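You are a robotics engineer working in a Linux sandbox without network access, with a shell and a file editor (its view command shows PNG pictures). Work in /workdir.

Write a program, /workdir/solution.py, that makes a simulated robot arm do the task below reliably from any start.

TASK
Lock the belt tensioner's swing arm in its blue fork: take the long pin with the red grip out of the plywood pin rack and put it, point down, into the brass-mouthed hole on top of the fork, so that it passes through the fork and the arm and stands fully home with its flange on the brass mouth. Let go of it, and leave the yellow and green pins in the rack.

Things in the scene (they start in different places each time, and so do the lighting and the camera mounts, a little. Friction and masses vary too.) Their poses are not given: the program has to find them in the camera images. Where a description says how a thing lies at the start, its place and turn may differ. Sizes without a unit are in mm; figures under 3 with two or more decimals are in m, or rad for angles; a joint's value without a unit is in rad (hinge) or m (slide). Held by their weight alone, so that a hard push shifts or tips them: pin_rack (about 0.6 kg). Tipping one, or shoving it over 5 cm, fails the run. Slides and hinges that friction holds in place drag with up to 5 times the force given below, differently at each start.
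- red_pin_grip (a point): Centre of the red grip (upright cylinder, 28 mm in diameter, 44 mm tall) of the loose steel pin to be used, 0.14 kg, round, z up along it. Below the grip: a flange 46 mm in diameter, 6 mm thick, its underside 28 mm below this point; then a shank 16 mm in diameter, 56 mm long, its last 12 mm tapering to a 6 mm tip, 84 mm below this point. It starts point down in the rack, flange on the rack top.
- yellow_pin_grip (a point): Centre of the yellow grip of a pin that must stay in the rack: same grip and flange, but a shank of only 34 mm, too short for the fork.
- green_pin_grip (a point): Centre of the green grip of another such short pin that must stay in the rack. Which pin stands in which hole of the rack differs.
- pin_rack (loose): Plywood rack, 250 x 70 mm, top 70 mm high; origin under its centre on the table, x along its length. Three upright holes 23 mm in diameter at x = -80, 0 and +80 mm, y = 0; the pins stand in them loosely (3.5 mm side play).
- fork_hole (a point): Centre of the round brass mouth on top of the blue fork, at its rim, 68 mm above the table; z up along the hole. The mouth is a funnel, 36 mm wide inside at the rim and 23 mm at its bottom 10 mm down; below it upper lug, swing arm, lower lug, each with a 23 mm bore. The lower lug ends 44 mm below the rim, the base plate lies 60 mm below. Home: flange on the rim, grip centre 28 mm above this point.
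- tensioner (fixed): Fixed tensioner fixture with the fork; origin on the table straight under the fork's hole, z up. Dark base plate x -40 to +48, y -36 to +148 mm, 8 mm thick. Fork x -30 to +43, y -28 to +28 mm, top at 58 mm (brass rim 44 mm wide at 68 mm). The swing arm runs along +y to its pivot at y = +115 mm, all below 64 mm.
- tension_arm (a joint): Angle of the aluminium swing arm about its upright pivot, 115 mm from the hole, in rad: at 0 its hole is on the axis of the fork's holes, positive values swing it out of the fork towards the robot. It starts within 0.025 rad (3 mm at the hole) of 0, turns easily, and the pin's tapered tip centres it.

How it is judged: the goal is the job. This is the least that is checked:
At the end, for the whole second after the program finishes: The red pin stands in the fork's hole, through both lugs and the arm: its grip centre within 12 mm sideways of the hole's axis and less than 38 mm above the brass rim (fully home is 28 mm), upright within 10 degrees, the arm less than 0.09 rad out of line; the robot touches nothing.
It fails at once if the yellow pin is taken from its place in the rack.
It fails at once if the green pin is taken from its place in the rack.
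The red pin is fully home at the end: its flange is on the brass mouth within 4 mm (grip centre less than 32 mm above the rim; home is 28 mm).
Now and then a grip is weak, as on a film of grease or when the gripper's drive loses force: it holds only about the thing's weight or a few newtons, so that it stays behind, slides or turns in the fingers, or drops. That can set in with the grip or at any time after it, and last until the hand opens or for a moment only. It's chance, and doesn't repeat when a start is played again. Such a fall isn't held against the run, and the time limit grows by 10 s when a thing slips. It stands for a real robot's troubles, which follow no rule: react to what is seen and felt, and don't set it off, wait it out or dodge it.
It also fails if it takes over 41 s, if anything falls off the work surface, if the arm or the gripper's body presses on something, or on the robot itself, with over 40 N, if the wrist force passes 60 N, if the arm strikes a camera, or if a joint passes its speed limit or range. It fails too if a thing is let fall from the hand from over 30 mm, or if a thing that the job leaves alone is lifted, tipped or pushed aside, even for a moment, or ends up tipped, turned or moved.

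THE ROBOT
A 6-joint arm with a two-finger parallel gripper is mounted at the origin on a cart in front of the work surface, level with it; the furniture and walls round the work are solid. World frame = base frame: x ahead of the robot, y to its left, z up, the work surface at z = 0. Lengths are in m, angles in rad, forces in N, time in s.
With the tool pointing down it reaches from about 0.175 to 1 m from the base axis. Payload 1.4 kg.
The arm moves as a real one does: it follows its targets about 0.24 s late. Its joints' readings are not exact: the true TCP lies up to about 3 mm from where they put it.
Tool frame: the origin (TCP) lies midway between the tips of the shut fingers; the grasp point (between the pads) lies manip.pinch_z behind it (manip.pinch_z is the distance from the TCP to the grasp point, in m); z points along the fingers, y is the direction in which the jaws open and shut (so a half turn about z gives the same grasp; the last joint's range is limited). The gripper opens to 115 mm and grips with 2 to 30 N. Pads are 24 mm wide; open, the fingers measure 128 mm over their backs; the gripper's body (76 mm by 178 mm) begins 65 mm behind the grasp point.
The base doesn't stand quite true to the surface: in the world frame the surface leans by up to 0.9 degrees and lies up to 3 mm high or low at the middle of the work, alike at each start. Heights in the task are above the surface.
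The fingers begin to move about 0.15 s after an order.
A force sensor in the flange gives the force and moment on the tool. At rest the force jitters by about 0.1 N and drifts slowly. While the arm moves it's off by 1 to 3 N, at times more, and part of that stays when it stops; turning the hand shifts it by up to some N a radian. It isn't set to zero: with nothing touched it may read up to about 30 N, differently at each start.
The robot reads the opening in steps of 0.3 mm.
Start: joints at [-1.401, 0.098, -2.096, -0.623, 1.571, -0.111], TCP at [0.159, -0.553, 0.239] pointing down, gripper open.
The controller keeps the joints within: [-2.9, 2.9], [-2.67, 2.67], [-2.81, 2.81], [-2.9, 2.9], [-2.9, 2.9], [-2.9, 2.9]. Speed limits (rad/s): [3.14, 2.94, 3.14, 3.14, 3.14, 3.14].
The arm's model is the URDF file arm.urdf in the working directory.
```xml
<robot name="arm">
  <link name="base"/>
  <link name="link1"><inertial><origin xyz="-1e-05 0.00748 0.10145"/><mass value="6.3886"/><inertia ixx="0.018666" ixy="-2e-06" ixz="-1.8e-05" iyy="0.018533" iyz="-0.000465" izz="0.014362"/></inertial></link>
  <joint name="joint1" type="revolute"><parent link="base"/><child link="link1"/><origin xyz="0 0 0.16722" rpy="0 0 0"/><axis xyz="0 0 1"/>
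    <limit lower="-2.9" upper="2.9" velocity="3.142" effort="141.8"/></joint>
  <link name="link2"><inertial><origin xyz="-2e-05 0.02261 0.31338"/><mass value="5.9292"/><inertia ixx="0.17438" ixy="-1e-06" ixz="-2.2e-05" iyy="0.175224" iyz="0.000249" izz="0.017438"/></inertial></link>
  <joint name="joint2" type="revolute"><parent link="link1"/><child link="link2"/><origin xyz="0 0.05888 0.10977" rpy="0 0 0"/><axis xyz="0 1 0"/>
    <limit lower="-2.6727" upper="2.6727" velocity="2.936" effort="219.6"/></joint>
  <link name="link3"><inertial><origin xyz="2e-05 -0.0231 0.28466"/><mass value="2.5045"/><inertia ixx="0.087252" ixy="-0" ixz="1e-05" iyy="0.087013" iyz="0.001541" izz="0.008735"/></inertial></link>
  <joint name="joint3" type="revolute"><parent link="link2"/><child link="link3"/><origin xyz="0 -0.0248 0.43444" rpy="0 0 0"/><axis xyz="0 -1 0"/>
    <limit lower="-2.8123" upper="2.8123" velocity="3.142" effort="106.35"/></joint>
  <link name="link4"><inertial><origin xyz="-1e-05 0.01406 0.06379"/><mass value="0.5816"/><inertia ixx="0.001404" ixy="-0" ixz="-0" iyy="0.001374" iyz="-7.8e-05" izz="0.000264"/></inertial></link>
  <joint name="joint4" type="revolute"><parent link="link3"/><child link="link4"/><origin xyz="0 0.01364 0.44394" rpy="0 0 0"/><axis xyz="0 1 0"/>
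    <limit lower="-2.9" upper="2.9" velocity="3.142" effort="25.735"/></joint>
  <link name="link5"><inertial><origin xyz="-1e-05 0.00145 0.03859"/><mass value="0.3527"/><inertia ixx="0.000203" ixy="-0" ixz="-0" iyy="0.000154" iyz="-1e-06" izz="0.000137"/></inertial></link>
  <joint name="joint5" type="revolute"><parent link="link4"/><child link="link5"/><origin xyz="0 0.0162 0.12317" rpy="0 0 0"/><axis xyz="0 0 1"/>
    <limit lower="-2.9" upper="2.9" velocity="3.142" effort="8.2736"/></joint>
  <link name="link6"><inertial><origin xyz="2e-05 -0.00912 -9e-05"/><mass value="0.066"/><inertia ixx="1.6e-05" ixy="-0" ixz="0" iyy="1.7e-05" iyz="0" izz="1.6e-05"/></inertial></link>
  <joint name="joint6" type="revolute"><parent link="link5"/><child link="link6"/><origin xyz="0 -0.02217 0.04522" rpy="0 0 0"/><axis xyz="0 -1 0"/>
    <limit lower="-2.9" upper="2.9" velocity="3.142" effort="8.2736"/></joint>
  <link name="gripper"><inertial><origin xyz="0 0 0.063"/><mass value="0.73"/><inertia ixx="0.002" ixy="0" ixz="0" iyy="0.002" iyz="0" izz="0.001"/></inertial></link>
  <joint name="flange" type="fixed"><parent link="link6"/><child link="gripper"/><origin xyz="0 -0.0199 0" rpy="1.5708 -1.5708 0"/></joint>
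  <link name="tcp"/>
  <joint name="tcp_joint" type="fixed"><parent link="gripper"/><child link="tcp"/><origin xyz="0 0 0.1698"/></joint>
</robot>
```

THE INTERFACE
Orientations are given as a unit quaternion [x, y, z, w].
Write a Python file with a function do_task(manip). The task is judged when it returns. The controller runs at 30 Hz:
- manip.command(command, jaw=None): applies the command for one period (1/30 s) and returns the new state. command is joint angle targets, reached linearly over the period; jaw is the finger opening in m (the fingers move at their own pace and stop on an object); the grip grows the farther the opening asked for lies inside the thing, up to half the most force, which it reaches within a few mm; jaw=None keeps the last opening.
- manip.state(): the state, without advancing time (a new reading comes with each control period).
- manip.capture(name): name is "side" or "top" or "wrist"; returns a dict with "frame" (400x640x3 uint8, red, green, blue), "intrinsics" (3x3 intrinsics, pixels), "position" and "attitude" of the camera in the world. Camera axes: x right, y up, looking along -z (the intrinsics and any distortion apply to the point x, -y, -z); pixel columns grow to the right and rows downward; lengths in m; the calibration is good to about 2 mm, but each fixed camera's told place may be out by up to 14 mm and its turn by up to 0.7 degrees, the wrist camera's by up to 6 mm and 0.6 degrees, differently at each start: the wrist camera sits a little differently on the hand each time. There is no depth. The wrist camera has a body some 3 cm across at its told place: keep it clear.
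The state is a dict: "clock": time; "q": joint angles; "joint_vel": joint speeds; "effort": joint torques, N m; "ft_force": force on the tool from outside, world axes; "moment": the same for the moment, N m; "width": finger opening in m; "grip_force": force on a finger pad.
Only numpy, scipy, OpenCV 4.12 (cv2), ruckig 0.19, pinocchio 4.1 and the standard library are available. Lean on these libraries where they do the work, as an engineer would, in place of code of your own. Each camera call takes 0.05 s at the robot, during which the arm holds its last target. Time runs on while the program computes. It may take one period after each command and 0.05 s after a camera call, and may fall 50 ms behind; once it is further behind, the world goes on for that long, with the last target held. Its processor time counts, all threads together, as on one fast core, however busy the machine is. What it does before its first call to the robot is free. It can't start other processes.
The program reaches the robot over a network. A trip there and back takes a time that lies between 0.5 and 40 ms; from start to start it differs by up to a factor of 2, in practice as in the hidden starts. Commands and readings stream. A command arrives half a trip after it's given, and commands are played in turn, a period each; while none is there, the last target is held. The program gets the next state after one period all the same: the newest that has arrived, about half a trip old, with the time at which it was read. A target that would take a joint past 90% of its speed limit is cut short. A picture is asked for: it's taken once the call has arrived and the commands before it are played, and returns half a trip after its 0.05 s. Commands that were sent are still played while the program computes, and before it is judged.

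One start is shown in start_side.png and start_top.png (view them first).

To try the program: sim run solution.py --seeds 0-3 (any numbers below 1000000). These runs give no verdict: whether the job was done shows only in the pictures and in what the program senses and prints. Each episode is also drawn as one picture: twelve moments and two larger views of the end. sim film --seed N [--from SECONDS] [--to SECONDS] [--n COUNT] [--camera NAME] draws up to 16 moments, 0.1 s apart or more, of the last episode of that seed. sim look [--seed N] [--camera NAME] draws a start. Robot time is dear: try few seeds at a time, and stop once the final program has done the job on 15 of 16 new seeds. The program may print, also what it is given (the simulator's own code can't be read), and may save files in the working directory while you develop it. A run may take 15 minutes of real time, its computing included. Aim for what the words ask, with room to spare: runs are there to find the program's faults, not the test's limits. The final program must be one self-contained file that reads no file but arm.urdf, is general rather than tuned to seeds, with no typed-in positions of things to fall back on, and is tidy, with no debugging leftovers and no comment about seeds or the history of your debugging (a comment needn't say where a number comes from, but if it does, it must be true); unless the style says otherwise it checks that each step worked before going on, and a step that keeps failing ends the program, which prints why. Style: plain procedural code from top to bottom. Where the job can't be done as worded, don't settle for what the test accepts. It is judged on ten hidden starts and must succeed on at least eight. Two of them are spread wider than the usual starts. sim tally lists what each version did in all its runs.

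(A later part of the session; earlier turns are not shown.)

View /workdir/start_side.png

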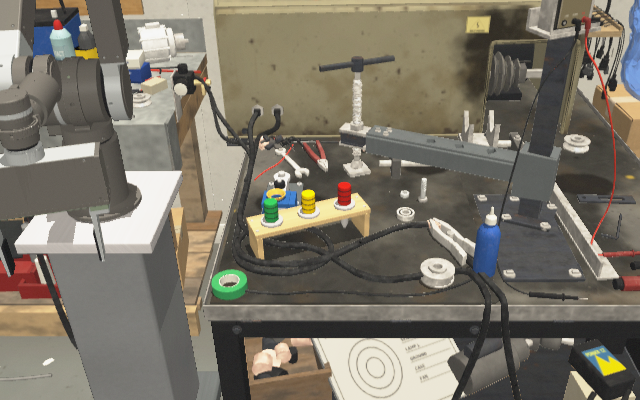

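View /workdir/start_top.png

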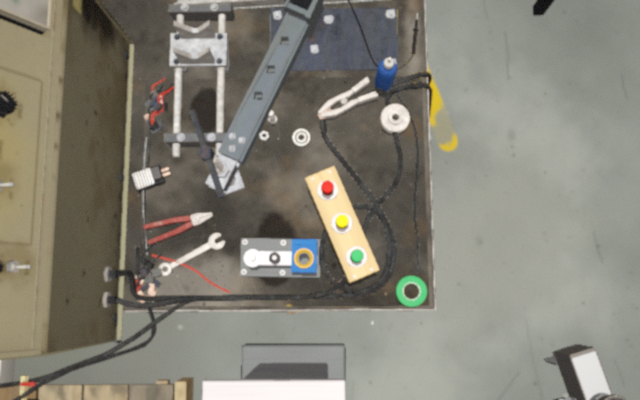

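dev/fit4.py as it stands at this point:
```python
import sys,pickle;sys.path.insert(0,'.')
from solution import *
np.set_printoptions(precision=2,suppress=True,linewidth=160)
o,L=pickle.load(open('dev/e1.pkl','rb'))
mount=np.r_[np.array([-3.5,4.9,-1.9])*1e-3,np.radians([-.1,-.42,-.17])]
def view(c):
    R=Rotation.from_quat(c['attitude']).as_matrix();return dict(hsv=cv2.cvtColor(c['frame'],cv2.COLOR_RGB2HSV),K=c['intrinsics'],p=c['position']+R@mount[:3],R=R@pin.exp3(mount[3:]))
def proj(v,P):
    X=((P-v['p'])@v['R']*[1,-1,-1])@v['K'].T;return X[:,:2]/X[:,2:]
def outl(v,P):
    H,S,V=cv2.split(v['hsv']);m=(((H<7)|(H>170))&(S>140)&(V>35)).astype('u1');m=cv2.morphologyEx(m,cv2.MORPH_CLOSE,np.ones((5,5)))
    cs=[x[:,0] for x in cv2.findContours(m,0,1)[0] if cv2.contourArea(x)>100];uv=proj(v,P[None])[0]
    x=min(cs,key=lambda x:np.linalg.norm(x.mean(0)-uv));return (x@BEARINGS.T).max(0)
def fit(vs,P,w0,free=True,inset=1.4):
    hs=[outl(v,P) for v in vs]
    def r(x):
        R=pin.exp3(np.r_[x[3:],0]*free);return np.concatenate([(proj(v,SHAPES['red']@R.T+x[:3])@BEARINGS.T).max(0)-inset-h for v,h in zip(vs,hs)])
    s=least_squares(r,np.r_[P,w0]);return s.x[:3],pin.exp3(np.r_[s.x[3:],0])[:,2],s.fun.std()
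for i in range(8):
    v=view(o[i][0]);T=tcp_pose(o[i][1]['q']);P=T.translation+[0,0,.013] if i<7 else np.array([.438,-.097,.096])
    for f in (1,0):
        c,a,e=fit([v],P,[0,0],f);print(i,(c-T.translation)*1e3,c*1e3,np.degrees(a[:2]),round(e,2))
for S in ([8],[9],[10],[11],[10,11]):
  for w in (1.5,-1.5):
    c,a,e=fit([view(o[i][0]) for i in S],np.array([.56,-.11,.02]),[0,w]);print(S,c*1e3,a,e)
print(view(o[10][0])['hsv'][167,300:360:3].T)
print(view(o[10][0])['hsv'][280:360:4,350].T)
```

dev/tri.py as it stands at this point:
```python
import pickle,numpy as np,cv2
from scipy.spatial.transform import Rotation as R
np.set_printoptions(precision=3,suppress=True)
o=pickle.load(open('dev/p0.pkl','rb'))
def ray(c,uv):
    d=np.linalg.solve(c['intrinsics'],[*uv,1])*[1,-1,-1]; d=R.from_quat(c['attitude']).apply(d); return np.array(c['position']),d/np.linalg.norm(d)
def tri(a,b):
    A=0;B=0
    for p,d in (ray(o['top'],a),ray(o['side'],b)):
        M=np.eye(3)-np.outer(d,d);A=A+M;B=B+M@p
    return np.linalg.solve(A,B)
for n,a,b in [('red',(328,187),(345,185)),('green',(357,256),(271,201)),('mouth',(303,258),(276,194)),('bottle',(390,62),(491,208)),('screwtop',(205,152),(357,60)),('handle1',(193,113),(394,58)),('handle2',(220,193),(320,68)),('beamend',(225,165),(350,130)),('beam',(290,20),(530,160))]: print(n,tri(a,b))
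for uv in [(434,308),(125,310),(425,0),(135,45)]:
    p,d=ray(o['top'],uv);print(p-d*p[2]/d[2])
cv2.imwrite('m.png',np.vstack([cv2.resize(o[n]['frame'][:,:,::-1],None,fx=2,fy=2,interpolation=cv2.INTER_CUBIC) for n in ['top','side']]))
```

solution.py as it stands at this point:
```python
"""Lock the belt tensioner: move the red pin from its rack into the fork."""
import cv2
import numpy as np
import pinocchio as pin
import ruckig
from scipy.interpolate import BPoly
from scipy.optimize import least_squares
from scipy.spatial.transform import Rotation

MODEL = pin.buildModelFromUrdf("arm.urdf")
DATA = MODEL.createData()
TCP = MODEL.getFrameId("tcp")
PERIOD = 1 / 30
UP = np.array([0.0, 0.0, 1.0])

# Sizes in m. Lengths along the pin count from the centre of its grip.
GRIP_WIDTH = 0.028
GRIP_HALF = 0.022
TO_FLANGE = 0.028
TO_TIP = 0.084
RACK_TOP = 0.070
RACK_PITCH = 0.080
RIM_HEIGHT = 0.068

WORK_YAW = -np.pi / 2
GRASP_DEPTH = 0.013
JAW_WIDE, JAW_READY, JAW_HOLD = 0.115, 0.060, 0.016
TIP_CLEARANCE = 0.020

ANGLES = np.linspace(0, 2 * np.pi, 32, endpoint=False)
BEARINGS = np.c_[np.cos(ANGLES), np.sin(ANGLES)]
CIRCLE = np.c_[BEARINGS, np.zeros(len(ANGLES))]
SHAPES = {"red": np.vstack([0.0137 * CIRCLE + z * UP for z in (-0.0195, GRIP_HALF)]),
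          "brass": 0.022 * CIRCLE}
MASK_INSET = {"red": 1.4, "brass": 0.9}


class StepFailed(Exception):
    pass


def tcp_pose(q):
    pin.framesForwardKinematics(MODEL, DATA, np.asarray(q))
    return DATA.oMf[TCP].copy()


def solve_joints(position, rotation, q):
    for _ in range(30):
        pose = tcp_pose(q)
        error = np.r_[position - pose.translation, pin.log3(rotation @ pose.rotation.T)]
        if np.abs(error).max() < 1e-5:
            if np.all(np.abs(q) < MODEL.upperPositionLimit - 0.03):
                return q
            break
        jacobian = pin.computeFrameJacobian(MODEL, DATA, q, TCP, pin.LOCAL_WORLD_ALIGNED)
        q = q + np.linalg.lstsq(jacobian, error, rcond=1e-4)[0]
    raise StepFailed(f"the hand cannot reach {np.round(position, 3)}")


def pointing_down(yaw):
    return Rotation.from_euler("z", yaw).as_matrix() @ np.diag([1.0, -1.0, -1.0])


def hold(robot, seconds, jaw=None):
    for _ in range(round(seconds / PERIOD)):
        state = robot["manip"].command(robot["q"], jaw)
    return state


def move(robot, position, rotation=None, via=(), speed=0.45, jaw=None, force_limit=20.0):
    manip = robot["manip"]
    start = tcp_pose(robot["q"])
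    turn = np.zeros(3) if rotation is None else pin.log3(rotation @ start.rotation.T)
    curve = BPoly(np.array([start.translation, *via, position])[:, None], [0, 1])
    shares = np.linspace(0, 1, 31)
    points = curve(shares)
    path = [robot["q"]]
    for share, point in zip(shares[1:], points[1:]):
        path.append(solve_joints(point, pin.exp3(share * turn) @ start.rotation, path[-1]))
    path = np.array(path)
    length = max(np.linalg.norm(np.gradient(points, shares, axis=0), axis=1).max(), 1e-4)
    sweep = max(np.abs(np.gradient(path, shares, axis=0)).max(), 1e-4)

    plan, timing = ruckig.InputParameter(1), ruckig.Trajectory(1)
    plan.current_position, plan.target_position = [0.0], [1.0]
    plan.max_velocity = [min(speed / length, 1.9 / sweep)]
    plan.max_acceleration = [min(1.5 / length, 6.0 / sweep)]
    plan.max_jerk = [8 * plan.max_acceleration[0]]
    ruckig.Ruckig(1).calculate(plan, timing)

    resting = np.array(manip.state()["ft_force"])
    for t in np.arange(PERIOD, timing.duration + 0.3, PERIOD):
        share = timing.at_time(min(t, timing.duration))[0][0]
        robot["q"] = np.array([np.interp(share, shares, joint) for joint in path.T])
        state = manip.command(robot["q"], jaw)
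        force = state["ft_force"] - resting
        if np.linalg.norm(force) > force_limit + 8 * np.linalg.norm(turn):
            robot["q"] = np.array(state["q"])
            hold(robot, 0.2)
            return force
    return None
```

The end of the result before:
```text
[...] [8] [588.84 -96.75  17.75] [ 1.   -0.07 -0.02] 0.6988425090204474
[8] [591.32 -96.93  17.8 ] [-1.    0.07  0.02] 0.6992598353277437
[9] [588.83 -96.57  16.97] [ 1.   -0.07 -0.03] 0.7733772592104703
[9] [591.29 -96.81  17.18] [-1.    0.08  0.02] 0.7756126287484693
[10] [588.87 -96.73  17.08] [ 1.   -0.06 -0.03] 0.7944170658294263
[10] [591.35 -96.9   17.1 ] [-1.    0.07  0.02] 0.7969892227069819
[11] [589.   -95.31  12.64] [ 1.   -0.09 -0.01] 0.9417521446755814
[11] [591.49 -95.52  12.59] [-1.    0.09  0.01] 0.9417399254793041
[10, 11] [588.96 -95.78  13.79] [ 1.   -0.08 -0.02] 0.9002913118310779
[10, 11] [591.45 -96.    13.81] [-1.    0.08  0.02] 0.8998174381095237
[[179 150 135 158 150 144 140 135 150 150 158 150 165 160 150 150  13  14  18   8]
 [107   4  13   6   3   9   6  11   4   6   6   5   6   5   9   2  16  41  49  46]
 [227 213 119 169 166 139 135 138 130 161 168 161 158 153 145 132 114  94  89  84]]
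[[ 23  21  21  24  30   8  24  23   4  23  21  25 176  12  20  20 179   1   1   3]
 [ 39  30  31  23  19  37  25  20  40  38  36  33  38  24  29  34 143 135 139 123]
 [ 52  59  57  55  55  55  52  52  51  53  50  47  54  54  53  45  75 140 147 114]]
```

```bash
cd /workdir; python - <<'E'
s=open('dev/fit4.py').read()
s=s.replace("return dict(hsv","return dict(rgb=c['frame'],hsv")
s=s.replace("return (x@BEARINGS.T).max(0)","return sub(v['rgb'],x)")
s=s.replace("def fit(","""def sub(f,x):
    x0,y0,w,h=cv2.boundingRect(x);x0=max(0,x0-6);y0=max(0,y0-6)
    p=f[y0:y0+h+12,x0:x0+w+12].astype('f4');t=cv2.GaussianBlur(p[...,0]-p[...,1],(0,0),.5)
    K=np.ones((5,5));hi=cv2.dilate(t,K);lo=cv2.erode(t,K)
    m=np.zeros(t.shape,'u1');cv2.fillConvexPoly(m,cv2.convexHull(x-[x0,y0]).astype('i4'),1)
    e=np.where((cv2.dilate(m,K)>0)&(hi>35),t-(hi+lo)/2,-20).astype('f4')
    y=cv2.findNonZero((cv2.resize(e,None,fx=4,fy=4)>0).astype('u1'))[:,0]
    return (((y+.5)/4-.5+[x0,y0])@BEARINGS.T).max(0)
def fit(""")
s=s[:s.index('for i in range(8)')]+"""
t,sd,o1,_=pickle.load(open('dev/p1.pkl','rb'))
G=np.array([.5137,-.2104,.0985])
vs=[view(o1[i][0]) for i in (0,1,2,3,4,5,7,8)]+[view(o[i][0]) for i in (0,1)];hs=[outl(v,G) for v in vs]
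lv=[view(o[i][0]) for i in (10,11)];lh=[outl(v,np.array([.59,-.096,.02])) for v in lv]
def r(x):
    S=np.vstack([x[0]*CIRCLE+z*UP for z in(-x[1],x[1])]);R=pin.exp3(np.r_[x[9:11],0])
    return np.concatenate([(proj(v,S+x[3:6])@BEARINGS.T).max(0)-x[2]-h for v,h in zip(vs,hs)]+[(proj(v,S@R.T+x[6:9])@BEARINGS.T).max(0)-x[2]-h for v,h in zip(lv,lh)])
q=least_squares(r,np.r_[.014,.022,0,G,.59,-.096,.02,0,1.5],x_scale='jac');x=q.x;print(x[:2]*1e3,x[2],x[3:9]*1e3,pin.exp3(np.r_[x[9:],0])[:,2],q.fun.reshape(-1,32).std(1),q.fun.reshape(-1,32).mean(1))
SHAPES['red']=np.vstack([x[0]*CIRCLE+z*UP for z in(-x[1],x[1])]);fit.__defaults__=(True,x[2])
"""+s[s.index('for i in range(8)'):s.index("print(view(o[10]")]+"""
cv2.imwrite('m.png',cv2.resize(np.hstack([o[2][0]['frame'][205:345,260:380,::-1],o[11][0]['frame'][130:270,230:380,::-1]]),None,fx=6,fy=6,interpolation=cv2.INTER_CUBIC))"""
open('dev/fit5.py','w').write(s)
E
python dev/fit5.py
```

View /workdir/m.png

```text
[14.12 20.36] 1.266515446667268 [ 513.55 -210.34   99.48  590.4   -94.94   10.83] [ 1.   -0.06 -0.07] [0.3  0.42 0.32 0.42 0.36 0.38 0.43 0.37 0.54 0.41 0.49 0.67] [-0.1   0.    0.07  0.14  0.36 -0.04 -0.14  0.16 -0.15 -0.21 -0.04 -0.04]
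0 [-0.95  0.14 12.79] [ 513.23 -210.53   99.79] [0.03 0.17] 0.28
0 [-0.94  0.04 12.92] [ 513.23 -210.63   99.92] [0. 0.] 0.28
1 [-0.07 -0.66 14.95] [ 513.71 -211.14  100.58] [ 0.22 -0.7 ] 0.33
1 [-0.06 -0.25 14.41] [ 513.72 -210.73  100.04] [0. 0.] 0.35
2 [ 0.31 -0.92 15.18] [ 513.4  -210.98  173.67] [ 0.22 -0.57] 0.37
2 [ 0.32 -0.59 14.74] [ 513.41 -210.65  173.23] [0. 0.] 0.38
3 [ 0.45 -1.43 15.7 ] [ 440.2  -100.25  175.19] [ 0.06 -0.92] 0.39
3 [ 0.45 -0.89 14.98] [440.2  -99.72 174.48] [0. 0.] 0.4
4 [-0.35 -0.67 15.01] [437.86 -97.77 105.49] [ 0.16 -0.8 ] 0.38
4 [-0.34 -0.2  14.4 ] [437.87 -97.3  104.88] [0. 0.] 0.39
5 [-0.1  -0.56 14.86] [439.32 -98.1   98.61] [ 0.05 -0.42] 0.31
5 [-0.09 -0.32 14.53] [439.32 -97.86  98.29] [0. 0.] 0.31
6 [ 0.67 -0.58 14.7 ] [438.82 -97.64  98.3 ] [ 0.23 -0.23] 0.29
6 [ 0.68 -0.45 14.52] [438.84 -97.5   98.13] [0. 0.] 0.3
7 [  1.4   -0.25 -59.46] [439.   -97.07  96.74] [-0.33  0.51] 0.24
7 [  1.37  -0.65 -58.57] [438.97 -97.47  97.63] [0. 0.] 0.26
[8] [590.51 -95.27  10.85] [ 1.   -0.05 -0.08] 0.49054207976544295
[8] [590.51 -95.27  10.82] [-1.    0.05  0.09] 0.49420873325904097
[9] [590.62 -95.16  10.59] [ 0.99 -0.05 -0.09] 0.4762966644915004
[9] [590.61 -95.16  10.62] [-0.99  0.05  0.09] 0.479397624538785
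[10] [590.7  -95.01  10.37] [ 0.99 -0.05 -0.09] 0.4491766203088714
[10] [590.7  -95.02  10.38] [-0.99  0.05  0.09] 0.45287556062135853
[11] [590.28 -94.83  10.8 ] [ 1.   -0.06 -0.06] 0.655203265978252
[11] [590.27 -94.85  10.84] [-1.    0.06  0.06] 0.6557568965361326
[10, 11] [590.4  -94.94  10.82] [ 1.   -0.06 -0.07] 0.5845162995726364
[10, 11] [590.4  -94.94  10.84] [-1.    0.06  0.07] 0.5859743987622008
```

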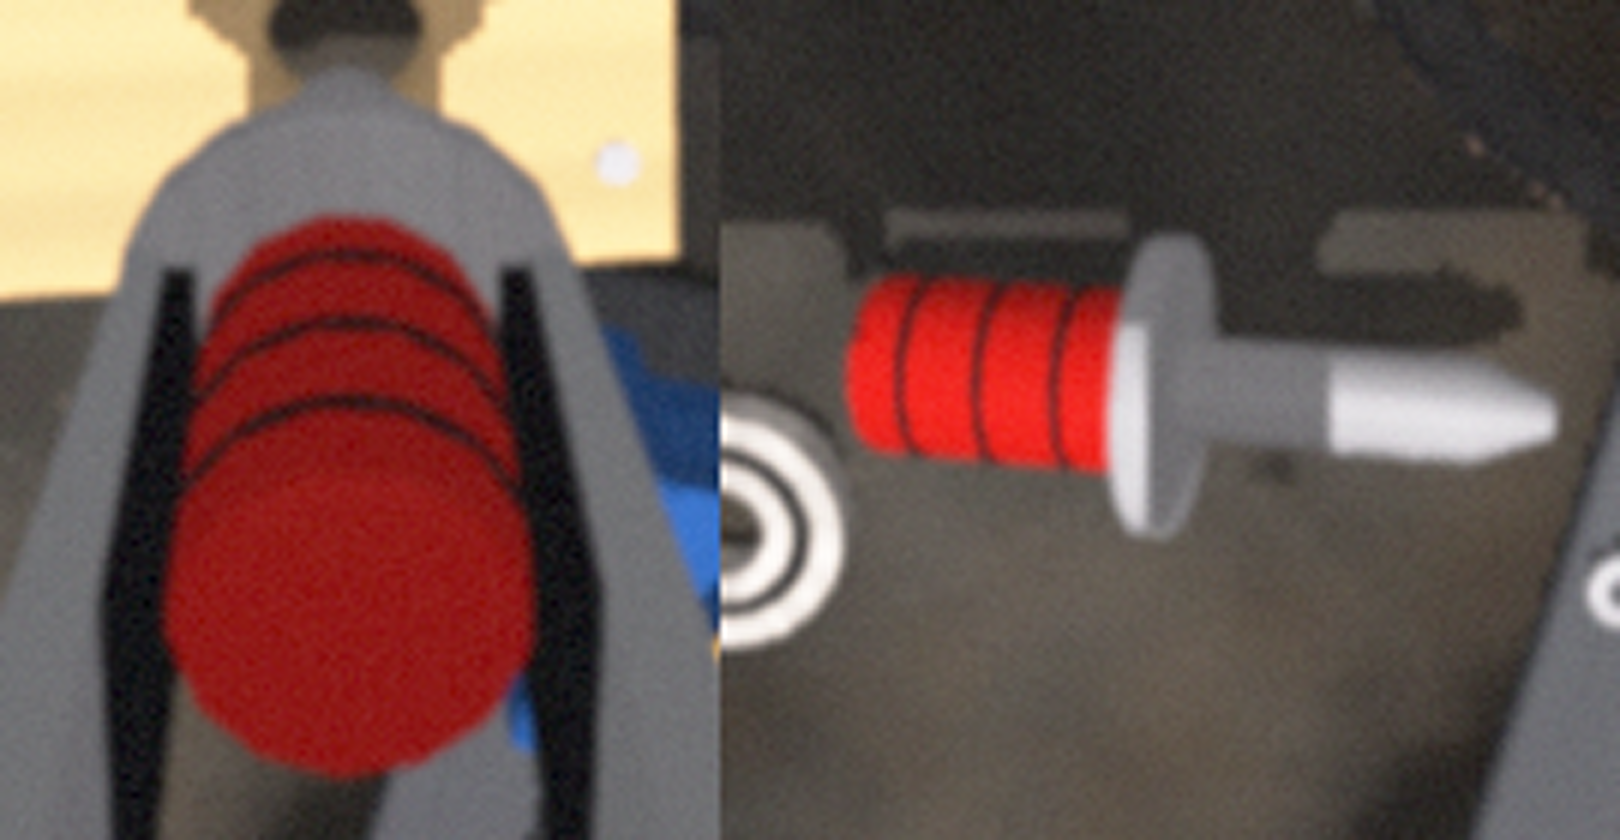

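```bash
cd /workdir; cat > solution.py <<'E'
"""Lock the belt tensioner: move the red pin from its rack into the fork.

The top camera finds the pins and the fork roughly. Wrist pictures from several
hand poses then fix the pin, the fork's mouth and the wrist camera's own mounting
error together. The pin's pose in the fingers is measured after the lift and again
over the fork, and it is seated by feel. A pin that slips is found and taken anew.

Poses are pinocchio SE3. The pin's frame is at the centre of its grip, with z
pointing away from its point. Units are m, rad, N and s unless said otherwise.
"""
import itertools

import cv2
import numpy as np
import pinocchio as pin
import ruckig
from scipy.interpolate import BPoly
from scipy.optimize import least_squares
from scipy.spatial.transform import Rotation

MODEL = pin.buildModelFromUrdf("arm.urdf")
DATA = MODEL.createData()
TCP = MODEL.getFrameId("tcp")
PERIOD = 1 / 30
ARM_LAG = 0.3
UP = np.array([0.0, 0.0, 1.0])

GRIP_WIDTH = 0.028
TO_FLANGE = 0.028           # grip centre to the flange's underside
TO_TIP = 0.084              # grip centre to the point
RACK_TOP = 0.070
RACK_PITCH = 0.080
RIM_HEIGHT = 0.068

WORK_YAW = -np.pi / 2       # camera to the right, the hand's narrow side to the left
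GRASP_DEPTH = 0.013         # fingertips below the centre of an upright grip
TIP_CLEARANCE = 0.020       # point above the rack top while carrying
SAFE_HEIGHT = 0.160         # fingertips clear of the standing pins
JAW_WIDE, JAW_READY, JAW_HOLD = 0.115, 0.056, 0.016
ATTEMPTS = 4

# Ranges of hue, saturation and value, as OpenCV counts them.
COLOURS = {
    "red": [((0, 140, 35), (6, 255, 255)), ((171, 140, 35), (180, 255, 255))],
    "yellow": [((21, 140, 70), (36, 255, 255))],
    "green": [((55, 90, 40), (85, 255, 255))],
    "brass": [((10, 70, 60), (32, 255, 255))],
    "blue": [((98, 100, 40), (118, 255, 255))],
}

# An outline is a convex blob's reach, in pixels, along each of these bearings.
ANGLES = np.linspace(0, 2 * np.pi, 32, endpoint=False)
BEARINGS = np.c_[np.cos(ANGLES), np.sin(ANGLES)]
CIRCLE = np.c_[BEARINGS, np.zeros(len(ANGLES))]

# The coloured parts as they show in pictures, how many pixels their measured edges
# fall short, and the mix of red, green and blue that sets them off from their background.
SHAPES = {"red": np.vstack([GRIP_WIDTH / 2 * CIRCLE + z * UP for z in (-0.0194, 0.0214)]),
          "brass": 0.022 * CIRCLE}
EDGE_INSET = {"red": 1.2, "brass": 0.4}
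CONTRAST = {"red": np.float32([1, -1, 0]), "brass": np.float32([1, 0, -1])}


class StepFailed(Exception):
    """A step did not work; the message says why."""


# ---------------------------------------------------------------- motion

def unit(vector):
    return vector / np.linalg.norm(vector)


def angle_between(a, b):
    return np.arccos(np.clip(unit(a) @ unit(b), -1, 1))


def rotation_between(a, b):
    return Rotation.align_vectors([b], [a])[0].as_matrix()


def at_height(point, z):
    return np.array([point[0], point[1], z])


def upright_at(point):
    return pin.SE3(np.eye(3), np.array(point))


def pointing_down(yaw=WORK_YAW):
    return pin.exp3(yaw * UP) @ np.diag([1.0, -1.0, -1.0])


def tcp_pose(q):
    pin.framesForwardKinematics(MODEL, DATA, np.asarray(q))
    return DATA.oMf[TCP].copy()


def solve_joints(position, rotation, q):
    """The joints nearest to q that give the TCP this pose."""
    for _ in range(30):
        pose = tcp_pose(q)
        error = np.r_[position - pose.translation, pin.log3(rotation @ pose.rotation.T)]
        if np.abs(error).max() < 1e-5:
            if np.all(np.abs(q) < MODEL.upperPositionLimit - 0.03):
                return q
            break
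        jacobian = pin.computeFrameJacobian(MODEL, DATA, q, TCP, pin.LOCAL_WORLD_ALIGNED)
        q = q + np.linalg.lstsq(jacobian, error, rcond=1e-4)[0]
    raise StepFailed(f"the hand cannot reach {np.round(position, 3)}")


def plan_path(q, position, rotation=None, via=()):
    """Joints along a line, or a Bezier curve shaped by `via`; also its length and turn."""
    start = tcp_pose(q)
    turn = np.zeros(3) if rotation is None else pin.log3(rotation @ start.rotation.T)
    shares = np.linspace(0, 1, 21)
    curve = BPoly(np.array([start.translation, *via, position])[:, None], [0, 1])
    path = [q]
    for share in shares[1:]:
        path.append(solve_joints(curve(share), pin.exp3(share * turn) @ start.rotation, path[-1]))
    return np.array(path), np.linalg.norm(curve(shares, 1), axis=1).max(), np.linalg.norm(turn)


def hold(robot, seconds, jaw=None):
    """Keep the arm's target for a while and return the last state."""
    for _ in range(round(seconds / PERIOD)):
        state = robot["manip"].command(robot["q"], jaw)
    return state


def move_until_touch(robot, position, rotation=None, via=(), speed=0.4, jaw=None, limit=15.0):
    """Move the TCP, and stop if the force changes by more than `limit`; True if it did."""
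    manip = robot["manip"]
    path, length, turn = plan_path(robot["q"], position, rotation, via)
    shares = np.linspace(0, 1, len(path))
    length = max(length, 1e-3)
    sweep = max(np.abs(np.gradient(path, shares, axis=0)).max(), 1e-3)

    plan, timing = ruckig.InputParameter(1), ruckig.Trajectory(1)
    plan.current_position, plan.target_position = [0.0], [1.0]
    plan.max_velocity = [min(speed / length, 1.9 / sweep)]
    plan.max_acceleration = [min(4 * speed / length, 6.0 / sweep)]
    plan.max_jerk = [8 * plan.max_acceleration[0]]
    ruckig.Ruckig(1).calculate(plan, timing)

    limit += 8 * turn       # the force sensor's zero shifts as the hand turns
    resting = np.array(manip.state()["ft_force"])
    for t in np.arange(PERIOD, timing.duration + ARM_LAG, PERIOD):
        share = timing.at_time(min(t, timing.duration))[0][0]
        robot["q"] = np.array([np.interp(share, shares, joint) for joint in path.T])
        state = manip.command(robot["q"], jaw)
        if np.linalg.norm(state["ft_force"] - resting) > limit:
            robot["q"] = np.array(state["q"])
            hold(robot, ARM_LAG)
            return True
    return False


def move(robot, position, rotation=None, **options):
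    """A move that is meant to touch nothing."""
    if move_until_touch(robot, position, rotation, **options):
        raise StepFailed(f"the hand ran into something on its way to {np.round(position, 3)}")


def rise(robot, z, **options):
    here = tcp_pose(robot["q"]).translation
    if here[2] < z - 0.001:
        move(robot, at_height(here, z), limit=30.0, **options)


# ---------------------------------------------------------------- pictures

def take_picture(robot, name):
    shot = robot["manip"].capture(name)
    pose = pin.SE3(Rotation.from_quat(shot["attitude"]).as_matrix(), np.array(shot["position"]))
    return {"rgb": shot["frame"], "hsv": cv2.cvtColor(shot["frame"], cv2.COLOR_RGB2HSV),
            "intrinsics": np.array(shot["intrinsics"]),
            "pose": pose * robot["mount"] if name == "wrist" else pose}


def look_from(robot, position, rotation):
    move(robot, position, rotation, jaw=JAW_WIDE)
    hold(robot, 0.2)
    return take_picture(robot, "wrist")


def project(view, points):
    local = (np.atleast_2d(points) - view["pose"].translation) @ view["pose"].rotation
    pixels = (local * [1, -1, -1]) @ view["intrinsics"].T
    return pixels[:, :2] / pixels[:, 2:]


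def back_project(view, pixel, z):
    ray = view["pose"].rotation @ (np.linalg.solve(view["intrinsics"], [*pixel, 1]) * [1, -1, -1])
    return view["pose"].translation + ray * (z - view["pose"].translation[2]) / ray[2]


def pixels_per_metre(view, point):
    return view["intrinsics"][0, 0] / abs(view["pose"].actInv(point)[2])


def colour_mask(view, colour):
    return np.any([cv2.inRange(view["hsv"], *bounds) for bounds in COLOURS[colour]], axis=0)


def sample(image, pixels):
    columns, rows = np.clip(np.round(pixels), 0, np.array(image.shape[1::-1]) - 1).astype(int).T
    return image[rows, columns]


def find_blobs(view, colour):
    """Convex hulls of the patches of a colour that lie wholly in the picture."""
    mask = cv2.morphologyEx(np.uint8(colour_mask(view, colour)), cv2.MORPH_CLOSE, np.ones((4, 4)))
    contours, _ = cv2.findContours(mask, cv2.RETR_EXTERNAL, cv2.CHAIN_APPROX_SIMPLE)
    hulls = [cv2.convexHull(contour)[:, 0] for contour in contours]
    return [hull for hull in hulls if cv2.contourArea(hull) > 50
            and hull.min() > 1 and np.all(hull.max(axis=0) < np.array(mask.shape[::-1]) - 2)]


def blob_centre(blob):
    return np.array(cv2.minAreaRect(blob)[0])


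def sized_blobs(view, colour, z, narrowest, longest):
    """Blobs, with their places at height z, that would have a size in this range there."""
    found = []
    for blob in find_blobs(view, colour):
        place = back_project(view, blob_centre(blob), z)
        sides = np.array(cv2.minAreaRect(blob)[1]) / pixels_per_metre(view, place)
        if narrowest < sides.min() and sides.max() < longest:
            found.append((blob, place))
    return found


def trace_outline(view, colour, blob):
    """The blob's sub-pixel outline, taken halfway between its colour and the background's."""
    corner, far = np.maximum(blob.min(axis=0) - 6, 0), blob.max(axis=0) + 7
    patch = np.float32(view["rgb"][corner[1]:far[1], corner[0]:far[0]]) @ CONTRAST[colour]
    patch = cv2.GaussianBlur(patch, (0, 0), 0.5)
    window = np.ones((5, 5))
    high, low = cv2.dilate(patch, window), cv2.erode(patch, window)
    inside = cv2.fillConvexPoly(np.zeros(patch.shape, np.uint8), np.int32(blob - corner), 1)
    level = np.where((cv2.dilate(inside, window) > 0) & (high > 25), patch - (high + low) / 2, -20)
    fine = cv2.findNonZero(np.uint8(cv2.resize(np.float32(level), None, fx=4, fy=4) > 0))
    edge = blob if fine is None else (cv2.convexHull(fine)[:, 0] + 0.5) / 4 - 0.5 + corner
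    return (edge @ BEARINGS.T).max(axis=0)


def outline_near(view, colour, point, reach):
    """The outline of the largest blob that shows within `reach` of a point, or None."""
    pixel, radius = project(view, point)[0], reach * pixels_per_metre(view, point)
    blobs = [blob for blob in find_blobs(view, colour)
             if np.linalg.norm(blob_centre(blob) - pixel) < radius]
    return trace_outline(view, colour, max(blobs, key=cv2.contourArea)) if blobs else None


def outline_error(view, colour, outline, pose):
    pixels = project(view, SHAPES[colour] @ pose.rotation.T + pose.translation)
    return (pixels @ BEARINGS.T).max(axis=0) - EDGE_INSET[colour] - outline


def fit_pose(colour, sightings, guess, tilt_axes=()):
    """Fit a part to (view, outline) pairs; returns its pose and the misfit in pixels."""
    tilts = np.eye(3)[:, list(tilt_axes)]

    def pose_of(x):
        return pin.SE3(guess.rotation @ pin.exp3(tilts @ x[3:]), guess.translation + x[:3])

    def errors(x):
        pose = pose_of(x)
        return np.concatenate([outline_error(view, colour, outline, pose)
                               for view, outline in sightings])

    fit = least_squares(errors, np.zeros(3 + len(tilt_axes)), method="lm", x_scale="jac",
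                        ftol=1e-3, max_nfev=100)
    return pose_of(fit.x), np.sqrt(np.mean(fit.fun ** 2))


# ---------------------------------------------------------------- the scene

def find_pins(view):
    """The red, yellow and green grips: the three blobs that are spaced like the rack's holes."""
    choices = [[place for _, place in sized_blobs(view, colour, RACK_TOP + 0.04, 0.018, 0.05)]
               for colour in ("red", "yellow", "green")]
    for places in itertools.product(*choices):
        gaps = sorted(np.linalg.norm(a - b) for a, b in itertools.combinations(places, 2))
        if np.allclose(gaps, RACK_PITCH * np.array([1, 1, 2]), atol=0.018):
            return np.array([at_height(place, RACK_TOP + TO_FLANGE) for place in places])
    raise StepFailed("the top camera does not show the three pins in their rack")


def find_mouth(view):
    """The fork's mouth: the brass ring with blue around it."""
    blue = colour_mask(view, "blue")
    for _, place in sized_blobs(view, "brass", RIM_HEIGHT, 0.032, 0.056):
        if sample(blue, project(view, place + 0.027 * CIRCLE)).mean() > 0.3:
            return place
    raise StepFailed("the top camera does not show the fork's brass mouth")


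def fit_scene(sightings, grip, mouth):
    """Fit the grip, the mouth and the wrist camera's mounting error to all sightings."""
    def unpack(x):
        return grip + x[:3], mouth + x[3:6], pin.SE3(pin.exp3(x[9:]), x[6:9])

    def errors(x):
        new_grip, new_mouth, mount = unpack(x)
        poses = {"red": upright_at(new_grip), "brass": upright_at(new_mouth)}
        seen = [outline_error(dict(view, pose=view["pose"] * mount), colour, outline, poses[colour])
                for view, colour, outline in sightings]
        expected = np.r_[x[[2, 5]] / 0.003, (x[2] - x[5]) / 0.0015, x[6:9] / 0.004, x[9:] / 0.006]
        return np.r_[np.concatenate(seen) / 1.5, expected]

    fit = least_squares(errors, np.zeros(12), x_scale="jac", ftol=1e-4)
    if np.std(fit.fun) > 1.0:
        raise StepFailed("the wrist pictures do not agree on where the pin and the fork are")
    return unpack(fit.x)


def survey(robot):
    """Measure the scene and calibrate the wrist camera."""
    top = take_picture(robot, "top")
    grips, mouth = find_pins(top), find_mouth(top)
    rough = {"red": grips[0], "brass": mouth}
    stations = [(at_height(mouth, 0.24), WORK_YAW), (at_height(mouth, 0.15), WORK_YAW),
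                (at_height(grips[0], 0.17), WORK_YAW + 1.3), (at_height(grips[0], 0.16), WORK_YAW)]
    sightings = []
    for position, yaw in stations:
        view = look_from(robot, position, pointing_down(yaw))
        for colour, place in rough.items():
            outline = outline_near(view, colour, place, 0.045)
            if outline is not None:
                pose, misfit = fit_pose(colour, [(view, outline)], upright_at(place))
                if misfit < 0.7 and abs(pose.translation[2] - place[2]) < 0.025:
                    sightings.append((view, colour, outline))
    for colour in rough:
        if sum(seen == colour for _, seen, _ in sightings) < 2:
            raise StepFailed(f"the wrist camera did not get two clear views of the {colour} part")

    grip, mouth, robot["mount"] = fit_scene(sightings, grips[0], mouth)
    robot["camera"] = tcp_pose(robot["manip"].state()["q"]).actInv(view["pose"]) * robot["mount"]
    grips += grip - grips[0]
    along = unit(grips[1] - grips[2])
    across = np.cross(UP, along)
    return {"mouth": mouth, "grip": grip, "short_pins": grips[1:], "rack": grips.mean(axis=0),
            "across": across * np.sign(across @ (mouth - grip))}


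# ---------------------------------------------------------------- a pin that has slipped

def fit_loose_pin(sightings, place):
    """The best fit of the grip, in any attitude, near a place."""
    starts = [np.eye(3)] + [rotation_between(UP, axis + 0.2 * UP) for axis in CIRCLE[::8]]
    return min((fit_pose("red", sightings, pin.SE3(start, place), (0, 1)) for start in starts),
               key=lambda fit: fit[1])


def steel_brightness(view, pose):
    """How bright and grey the picture is where this pose puts the flange and the shank."""
    centres = pose.translation - np.outer(np.linspace(0.025, 0.075, 12), pose.rotation[:, 2])
    side = unit(np.cross(pose.rotation[:, 2], centres[0] - view["pose"].translation))
    rim = centres[0] + np.outer(np.linspace(-0.02, 0.02, 18), side)
    _, saturation, value = sample(view["hsv"], project(view, np.vstack([centres, rim]))).T
    return np.mean(np.minimum(value, 130) * (saturation < 40))


def point_right_way(views, pose):
    """The grip looks alike from both ends: choose the end that has the steel on it."""
    flipped = pose * pin.SE3(np.diag([1.0, -1.0, -1.0]), 0.002 * UP)
    if abs(pose.rotation[2, 2]) > 0.85:
        return max(pose, flipped, key=lambda option: option.rotation[2, 2])
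    return max(pose, flipped, key=lambda option: sum(steel_brightness(v, option) for v in views))


def search_for_pin(robot, scene):
    """Find the red pin wherever it has got to, standing or lying."""
    rise(robot, SAFE_HEIGHT, jaw=JAW_READY)
    middle = (scene["grip"] + scene["mouth"]) / 2
    for spot in (middle, scene["rack"] + 0.12 * scene["across"], scene["rack"] - 0.04 * scene["across"]):
        far = look_from(robot, at_height(spot, 0.24), pointing_down())
        fits = []
        for blob, place in sized_blobs(far, "red", 0.05, 0.018, 0.075):
            outline = trace_outline(far, "red", blob)
            pose, misfit = fit_loose_pin([(far, outline)], place)
            if misfit < 1.3 and -0.05 < pose.translation[2] < 0.16:
                fits.append((misfit, outline, pose.translation))
        if not fits:
            continue
        _, far_outline, place = min(fits, key=lambda fit: fit[0])
        near = look_from(robot, at_height(place, SAFE_HEIGHT), pointing_down())
        outline = outline_near(near, "red", place, 0.04)
        if outline is not None:
            pose, misfit = fit_loose_pin([(far, far_outline), (near, outline)], place)
            if misfit < 2.0:
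                return point_right_way([far, near], pose)
    raise StepFailed("the red pin is nowhere to be seen")


def box_points(low, high):
    axes = [np.linspace(a, b, int((b - a) / 0.012) + 2) for a, b in zip(low, high)]
    return np.array(list(itertools.product(*axes)))


def hand_points(robot):
    """Points on the open fingers, the gripper's body and the camera, in the tool frame."""
    finger = box_points((-0.012, JAW_READY / 2, -0.076), (0.012, JAW_READY / 2 + 0.008, 0.0))
    body = box_points((-0.038, -0.089, -0.12), (0.038, 0.089, -0.076))
    camera = box_points([-0.018] * 3, [0.018] * 3) + robot["camera"].translation
    return np.vstack([finger, finger * [1, -1, 1], body, camera])


def clearance(scene, points):
    """The least distance from the points to boxes round the rack, the short pins and the fork."""
    rack_axes = np.c_[np.cross(scene["across"], UP), scene["across"], UP]
    boxes = [(at_height(scene["rack"], 0.035), rack_axes, (0.125, 0.035, 0.035)),
             (at_height(scene["mouth"], 0.03), np.eye(3), (0.04, 0.032, 0.038)),
             (at_height(scene["mouth"], 0.03) + [0, 0.08, 0], np.eye(3), (0.025, 0.055, 0.034))]
    boxes += [(grip, rack_axes, (0.022, 0.022, 0.028)) for grip in scene["short_pins"]]
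    return min((np.abs((points - centre) @ axes) - half).max(axis=1).min()
               for centre, axes, half in boxes)


def choose_lying_grasp(robot, scene, pose):
    """The roomiest grasp across the top end of a lying grip, with the hand nearly upright."""
    axis = pose.rotation[:, 2]
    hand = hand_points(robot)
    options = []
    for lean_x, lean_y, side in itertools.product(*[np.linspace(-0.6, 0.6, 5)] * 2, (1, -1)):
        z = unit(np.array([lean_x, lean_y, -1.0]))
        y = side * unit(np.cross(z, axis))
        grasp = pin.SE3(np.c_[np.cross(y, z), y, z], pose.translation + 0.012 * axis + 0.008 * z)
        points = hand @ grasp.rotation.T + grasp.translation
        room = min(clearance(scene, points), clearance(scene, points - 0.04 * z), 0.012)
        room += min(points[:, 2].min() - (scene["mouth"][2] - RIM_HEIGHT), 0)
        turn = np.linalg.norm(pin.log3(grasp.rotation @ pointing_down().T))
        options.append((room - 0.008 * angle_between(z, -UP) - 0.001 * turn, grasp))
    for _, grasp in sorted(options, key=lambda option: -option[0]):
        try:
            plan_path(robot["q"], grasp.translation, grasp.rotation)
        except StepFailed:
            continue
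        return grasp
    raise StepFailed("the fallen pin lies out of the hand's reach")


def take_lying_pin(robot, scene, pose):
    """Pick up a fallen pin and let it swing point down; returns its pose in the hand or None."""
    grasp = choose_lying_grasp(robot, scene, pose)
    print('lying grasp', grasp, pose)
    approach = grasp.rotation[:, 2]
    above = grasp.translation - approach * (grasp.translation[2] - 0.13) / approach[2]
    move(robot, above, grasp.rotation, jaw=JAW_READY)
    take_picture(robot, "wrist")
    move(robot, grasp.translation - 0.02 * approach, speed=0.15, limit=8.0)
    move_until_touch(robot, grasp.translation, speed=0.03, limit=5.0)
    if not close_on_grip(robot):
        return None
    take_picture(robot, "wrist")
    move(robot, above, speed=0.2)
    held = pin_in_hand(robot, grasp.actInv(pose))
    for j in np.arange(0.024, 0.0281, 0.0003):
        s = hold(robot, 0.5, j)
        held = pin_in_hand(robot, held)
        print(j, s["width"], s["grip_force"], s["clock"])
        if held is None: break
    raise SystemExit


# ---------------------------------------------------------------- the job

def holding_grip(state):
    return abs(state["width"] - GRIP_WIDTH) < 0.004


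def close_on_grip(robot):
    return holding_grip(hold(robot, 0.65, JAW_HOLD))


def pin_in_hand(robot, expected):
    """The pin's pose in the tool frame, or None if the hand no longer has it."""
    view = dict(take_picture(robot, "wrist"), pose=robot["camera"])
    outline = outline_near(view, "red", expected.translation, 0.035)
    if outline is None or not holding_grip(robot["manip"].state()):
        return None
    # The pads keep the pin in the tool's x-z plane, so it can only have turned about y.
    axis = expected.rotation[:, 2]
    tilt = np.arctan2(axis[0], axis[2])
    starts = [pin.SE3(pin.exp3(np.array([0, tilt + extra, 0])), expected.translation)
              for extra in (0, -0.6, 0.6)]
    fits = [fit_pose("red", [(view, outline)], start, (1,)) for start in starts]
    return min(fits, key=lambda fit: fit[1])[0]


def take_standing_pin(robot, scene, pose):
    """Draw the pin out of the hole it stands in; returns its pose in the hand or None."""
    axis = pose.rotation[:, 2] if angle_between(pose.rotation[:, 2], UP) > 0.08 else UP
    rotation = rotation_between(UP, axis) @ pointing_down()
    grasp = pin.SE3(rotation, pose.translation - GRASP_DEPTH * axis)
    move(robot, pose.translation + 0.04 * axis, rotation, jaw=JAW_READY)
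    move(robot, grasp.translation, speed=0.1, limit=8.0)
    if not close_on_grip(robot):
        return None
    lift = scene["grip"][2] - TO_FLANGE + TIP_CLEARANCE + TO_TIP - pose.translation[2]
    move(robot, grasp.translation + max(lift, 0.02) * axis, speed=0.14, limit=25.0)
    return pin_in_hand(robot, grasp.actInv(pose))


def hand_pose_for(robot, held, grip):
    """The position and rotation of the hand that hold the pin upright with its grip at a place."""
    rotation = tcp_pose(robot["q"]).rotation
    rotation = rotation_between(rotation @ held.rotation[:, 2], UP) @ rotation
    return grip - rotation @ held.translation, rotation


def has_slipped(before, after):
    return (np.linalg.norm(after.translation - before.translation) > 0.005
            or angle_between(after.rotation[:, 2], before.rotation[:, 2]) > 0.08)


def lower_into_hole(robot, held, seat):
    """Lower the pin until its grip is at `seat` and its flange is felt; False if it is blocked."""
    position, rotation = hand_pose_for(robot, held, seat)
    if move_until_touch(robot, position + 0.005 * UP, rotation, speed=0.07, limit=8.0):
        return tcp_pose(robot["q"]).translation[2] < position[2] + 0.025
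    move_until_touch(robot, position - 0.005 * UP, speed=0.01, limit=3.5)
    return True


def put_in_fork(robot, scene, held):
    """Carry the pin clear of the short pins to the fork and seat it, or lose it on the way."""
    seat = scene["mouth"] + TO_FLANGE * UP
    hover = seat + (TO_TIP - TO_FLANGE + TIP_CLEARANCE) * UP
    here = tcp_pose(robot["q"]).translation
    out_of_row = max(0.08 - (here - scene["rack"]) @ scene["across"], 0) * scene["across"]
    position, rotation = hand_pose_for(robot, held, hover)
    move_until_touch(robot, position, rotation, via=[here + out_of_row], speed=0.35, limit=8.0)
    for _ in range(ATTEMPTS):
        held = pin_in_hand(robot, held)
        if held is None:
            return
        position, rotation = hand_pose_for(robot, held, hover)
        if np.linalg.norm((position - tcp_pose(robot["q"]).translation)[:2]) > 0.003:
            rise(robot, position[2], speed=0.15)
            move(robot, position, rotation, speed=0.2)
            continue
        hold(robot, 0.1)
        if lower_into_hole(robot, held, seat) or not holding_grip(robot["manip"].state()):
            return
        move(robot, position, speed=0.12, limit=30.0)
    raise StepFailed("the pin will not go down the fork's hole")


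def let_go_and_look(robot, scene):
    """Open, draw back, and return the pin's pose if it is seen standing under the hand."""
    hold(robot, 0.5, JAW_READY)
    hand = tcp_pose(robot["q"])
    views = [take_picture(robot, "wrist")]
    back = max(SAFE_HEIGHT - hand.translation[2], 0.04)
    move(robot, hand.translation - back * hand.rotation[:, 2], speed=0.25, limit=30.0)
    hold(robot, 0.2)
    views.append(take_picture(robot, "wrist"))
    for place in (scene["mouth"] + TO_FLANGE * UP, scene["grip"]):
        sightings = [(view, outline_near(view, "red", place, 0.025)) for view in views]
        if all(outline is not None for _, outline in sightings):
            pose, misfit = fit_pose("red", sightings, upright_at(place))
            if misfit < 1.0:
                return pose
    return None


def is_home(scene, pose):
    offset = pose.translation - scene["mouth"] - TO_FLANGE * UP
    return (np.linalg.norm(offset[:2]) < 0.007 and abs(offset[2]) < 0.004
            and angle_between(pose.rotation[:, 2], UP) < 0.12)


def lock_tensioner(robot):
    scene = survey(robot)
    pose = upright_at(scene["grip"])
    for _ in range(ATTEMPTS):
        if angle_between(pose.rotation[:, 2], UP) < 0.55:
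            held = take_standing_pin(robot, scene, pose)
        else:
            held = take_lying_pin(robot, scene, pose)
        if held is not None:
            put_in_fork(robot, scene, held)
        pose = let_go_and_look(robot, scene)
        if pose is None:
            pose = search_for_pin(robot, scene)
        if is_home(scene, pose):
            return
        print(f"The pin is not home: its grip is at {np.round(pose.translation, 3)}.")
    raise StepFailed(f"the pin is still not home after {ATTEMPTS} attempts")


def do_task(manip):
    robot = {"manip": manip, "q": np.array(manip.state()["q"]), "mount": pin.SE3.Identity()}
    try:
        lock_tensioner(robot)
        print("The red pin is home in the fork.")
    except StepFailed as reason:
        print(f"Stopped: {reason}.")
E
cat > dev/wrap.py <<'E'

import pickle as _pk, os as _os
np.set_printoptions(precision=4,suppress=True,linewidth=170)
_S={}
def _desc(r):
    if isinstance(r,pin.SE3): return f"{np.round(r.translation*1e3,1)} ax {np.round(r.rotation[:,2],3)}"
    if isinstance(r,tuple): return ' | '.join(_desc(x) for x in r)
    return str(r)
def _trace(n):
    f=globals()[n]
    def g(*a,**k):
        _S['stage']=n;_S[n]=_S.get(n,0)+1;_S['t_'+n]=_S['m'].state()['clock']
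        r=f(*a,**k)
        if n!='move_until_touch' or r: print(f"{_S['m'].state()['clock']:.1f} {n}: {_desc(r)}", np.round(tcp_pose(_S['m'].state()['q']).translation*1e3,1) if n in('move_until_touch','lower_into_hole') else '')
        return r
    globals()[n]=g
for _n in 'fit_scene pin_in_hand lower_into_hole let_go_and_look search_for_pin move_until_touch fit_loose_pin put_in_fork take_standing_pin take_lying_pin choose_lying_grasp'.split():_trace(_n)
_do=do_task
def do_task(m):
    _S['m']=m;log=[];pics=[]
    class P:
        pinch_z=m.pinch_z
        def command(s,q,j=None):
            if 'FAULT' in globals(): j=FAULT(m.state(),j)
            x=m.command(q,j);log.append((x,q,j));return x
        def state(s):return m.state()
        def capture(s,n):c=m.capture(n);pics.append((c,m.state()));return c
    try:_do(P())
    except SystemExit:pass
    finally:
        c=pics[0][0];name=f"dev/r_{abs(c['position'][0]*1e5):.0f}.pkl";print(name)
        _pk.dump((pics,log),open(name,'wb'))
E
cat > dev/show.py <<'E'
import pickle,cv2,numpy as np,sys
o,L=pickle.load(open(sys.argv[1],'rb'));a=int(sys.argv[2]) if len(sys.argv)>2 else 0
im=[cv2.putText(c['frame'][:,:,::-1].copy(),f"{i} t={s['clock']:.1f}",(5,25),0,.8,(0,255,255),2) for i,(c,s) in enumerate(o)][a:a+16]
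im+=[im[0]*0]*(-len(im)%4)
cv2.imwrite('m.png',cv2.resize(np.vstack([np.hstack(im[i:i+4]) for i in range(0,len(im),4)]),None,fx=.75,fy=.75,interpolation=cv2.INTER_AREA))
E
cat > dev/offl.py <<'E'
import sys,pickle;sys.path.insert(0,'.')
from solution import *
t=pickle.load(open('dev/p0.pkl','rb'))['top']
class M:
    def capture(s,n):return t
for f in [t['frame']]+[cv2.imread(f'pics/look_{i}.png')[...,::-1].copy() for i in range(1,9)]+[cv2.imread('start_top.png')[...,::-1].copy()]:
    t['frame']=f;v=take_picture({'manip':M()},'top');print(find_pins(v)[:,:2].round(3).tolist(),find_mouth(v).round(3))
E
python dev/offl.py && cat solution.py dev/wrap.py > probe.py && sim run probe.py --seeds 0-2
```

```text
[[0.516, -0.21], [0.596, -0.206], [0.674, -0.201]] [ 0.442 -0.098  0.068]
[[0.595, -0.22], [0.751, -0.259], [0.672, -0.24]] [ 0.494 -0.095  0.068]
[[0.56, -0.197], [0.487, -0.169], [0.634, -0.223]] [ 0.57  -0.091  0.068]
[[0.595, -0.206], [0.672, -0.222], [0.517, -0.191]] [ 0.546 -0.077  0.068]
[[0.551, -0.148], [0.39, -0.157], [0.471, -0.152]] [ 0.488 -0.049  0.068]
[[0.69, -0.189], [0.543, -0.14], [0.617, -0.164]] [ 0.428 -0.09   0.068]
[[0.649, -0.235], [0.494, -0.203], [0.572, -0.219]] [ 0.591 -0.128  0.068]
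[[0.585, -0.213], [0.506, -0.224], [0.665, -0.203]] [ 0.55  -0.107  0.068]
[[0.622, -0.222], [0.544, -0.221], [0.465, -0.219]] [ 0.494 -0.111  0.068]
[[0.571, -0.121], [0.498, -0.152], [0.425, -0.183]] [ 0.423 -0.069  0.068]
seed 0: ran (17.81 s)
  peaks (forces smoothed over 0.04 s; joint_speed as a share of its limit): {'wrist_N': 10.54, 'joint_speed': 0.58}
  printed:
    6.9 fit_scene: [ 0.5134 -0.2105  0.0983] | [ 0.4378 -0.0967  0.0691] | [-2.9  4.9 -1.3] ax [-0.006  0.002  1.   ] 
    10.7 pin_in_hand: [  1.4   0.5 -15.7] ax [ 0.026  0.    -1.   ] 
    10.7 take_standing_pin: [  1.4   0.5 -15.7] ax [ 0.026  0.    -1.   ] 
    11.9 pin_in_hand: [  1.2   0.5 -15.4] ax [ 0.022  0.    -1.   ] 
    14.7 move_until_touch: True [439.3 -96.2  83.7]
    14.7 lower_into_hole: True [439.3 -96.2  83.7]
    14.7 put_in_fork: None 
    16.5 let_go_and_look: [438.6 -96.3  97.9] ax [0. 0. 1.] 
    The red pin is home in the fork.
    dev/r_36364.pkl
seed 1: ran (18.19 s)
  peaks (forces smoothed over 0.04 s; joint_speed as a share of its limit): {'wrist_N': 10.89, 'joint_speed': 0.58}
  printed:
    6.9 fit_scene: [ 0.5653 -0.2451  0.0988] | [ 0.4668 -0.1194  0.0686] | [ 2.9  3.2 -1.6] ax [-0.002 -0.001  1.   ] 
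    10.8 pin_in_hand: [  1.3  -0.2 -13.9] ax [ 0.029  0.    -1.   ] 
    10.8 take_standing_pin: [  1.3  -0.2 -13.9] ax [ 0.029  0.    -1.   ] 
    12.2 pin_in_hand: [  1.1  -0.3 -13.7] ax [ 0.021  0.    -1.   ] 
    15.1 move_until_touch: True [ 467.6 -119.    84.3]
    15.1 lower_into_hole: True [ 467.6 -119.    84.3]
    15.1 put_in_fork: None 
    16.9 let_go_and_look: [ 467.8 -119.1   96.9] ax [0. 0. 1.] 
    The red pin is home in the fork.
    dev/r_35343.pkl
seed 2: ran (18.28 s, 0.08 s of it while the program computed)
  peaks (forces smoothed over 0.04 s; joint_speed as a share of its limit): {'wrist_N': 8.08, 'joint_speed': 0.59}
  printed:
    7.2 fit_scene: [ 0.5385 -0.2107  0.0979] | [ 0.5502 -0.1037  0.0686] | [-1.4  4.7  0.5] ax [ 0.002 -0.     1.   ] 
    11.0 pin_in_hand: [  0.1  -0.2 -14.1] ax [-0.008  0.    -1.   ] 
    11.0 take_standing_pin: [  0.1  -0.2 -14.1] ax [-0.008  0.    -1.   ] 
    12.2 pin_in_hand: [  1.   -0.1 -15.2] ax [ 0.023  0.    -1.   ] 
    15.1 move_until_touch: True [ 551.1 -103.3   82.7]
    15.1 lower_into_hole: True [ 551.1 -103.3   82.7]
    15.1 put_in_fork: None 
    16.9 let_go_and_look: [ 551.  -102.8   96. ] ax [0. 0. 1.] 
    The red pin is home in the fork.
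    dev/r_34704.pkl
seed 0 drawn, picture: /workdir/pics/film_6_0.png
seed 1 drawn, picture: /workdir/pics/film_6_1.png
seed 2 drawn, picture: /workdir/pics/film_6_2.png
3 run
```

View /workdir/pics/film_6_2.png

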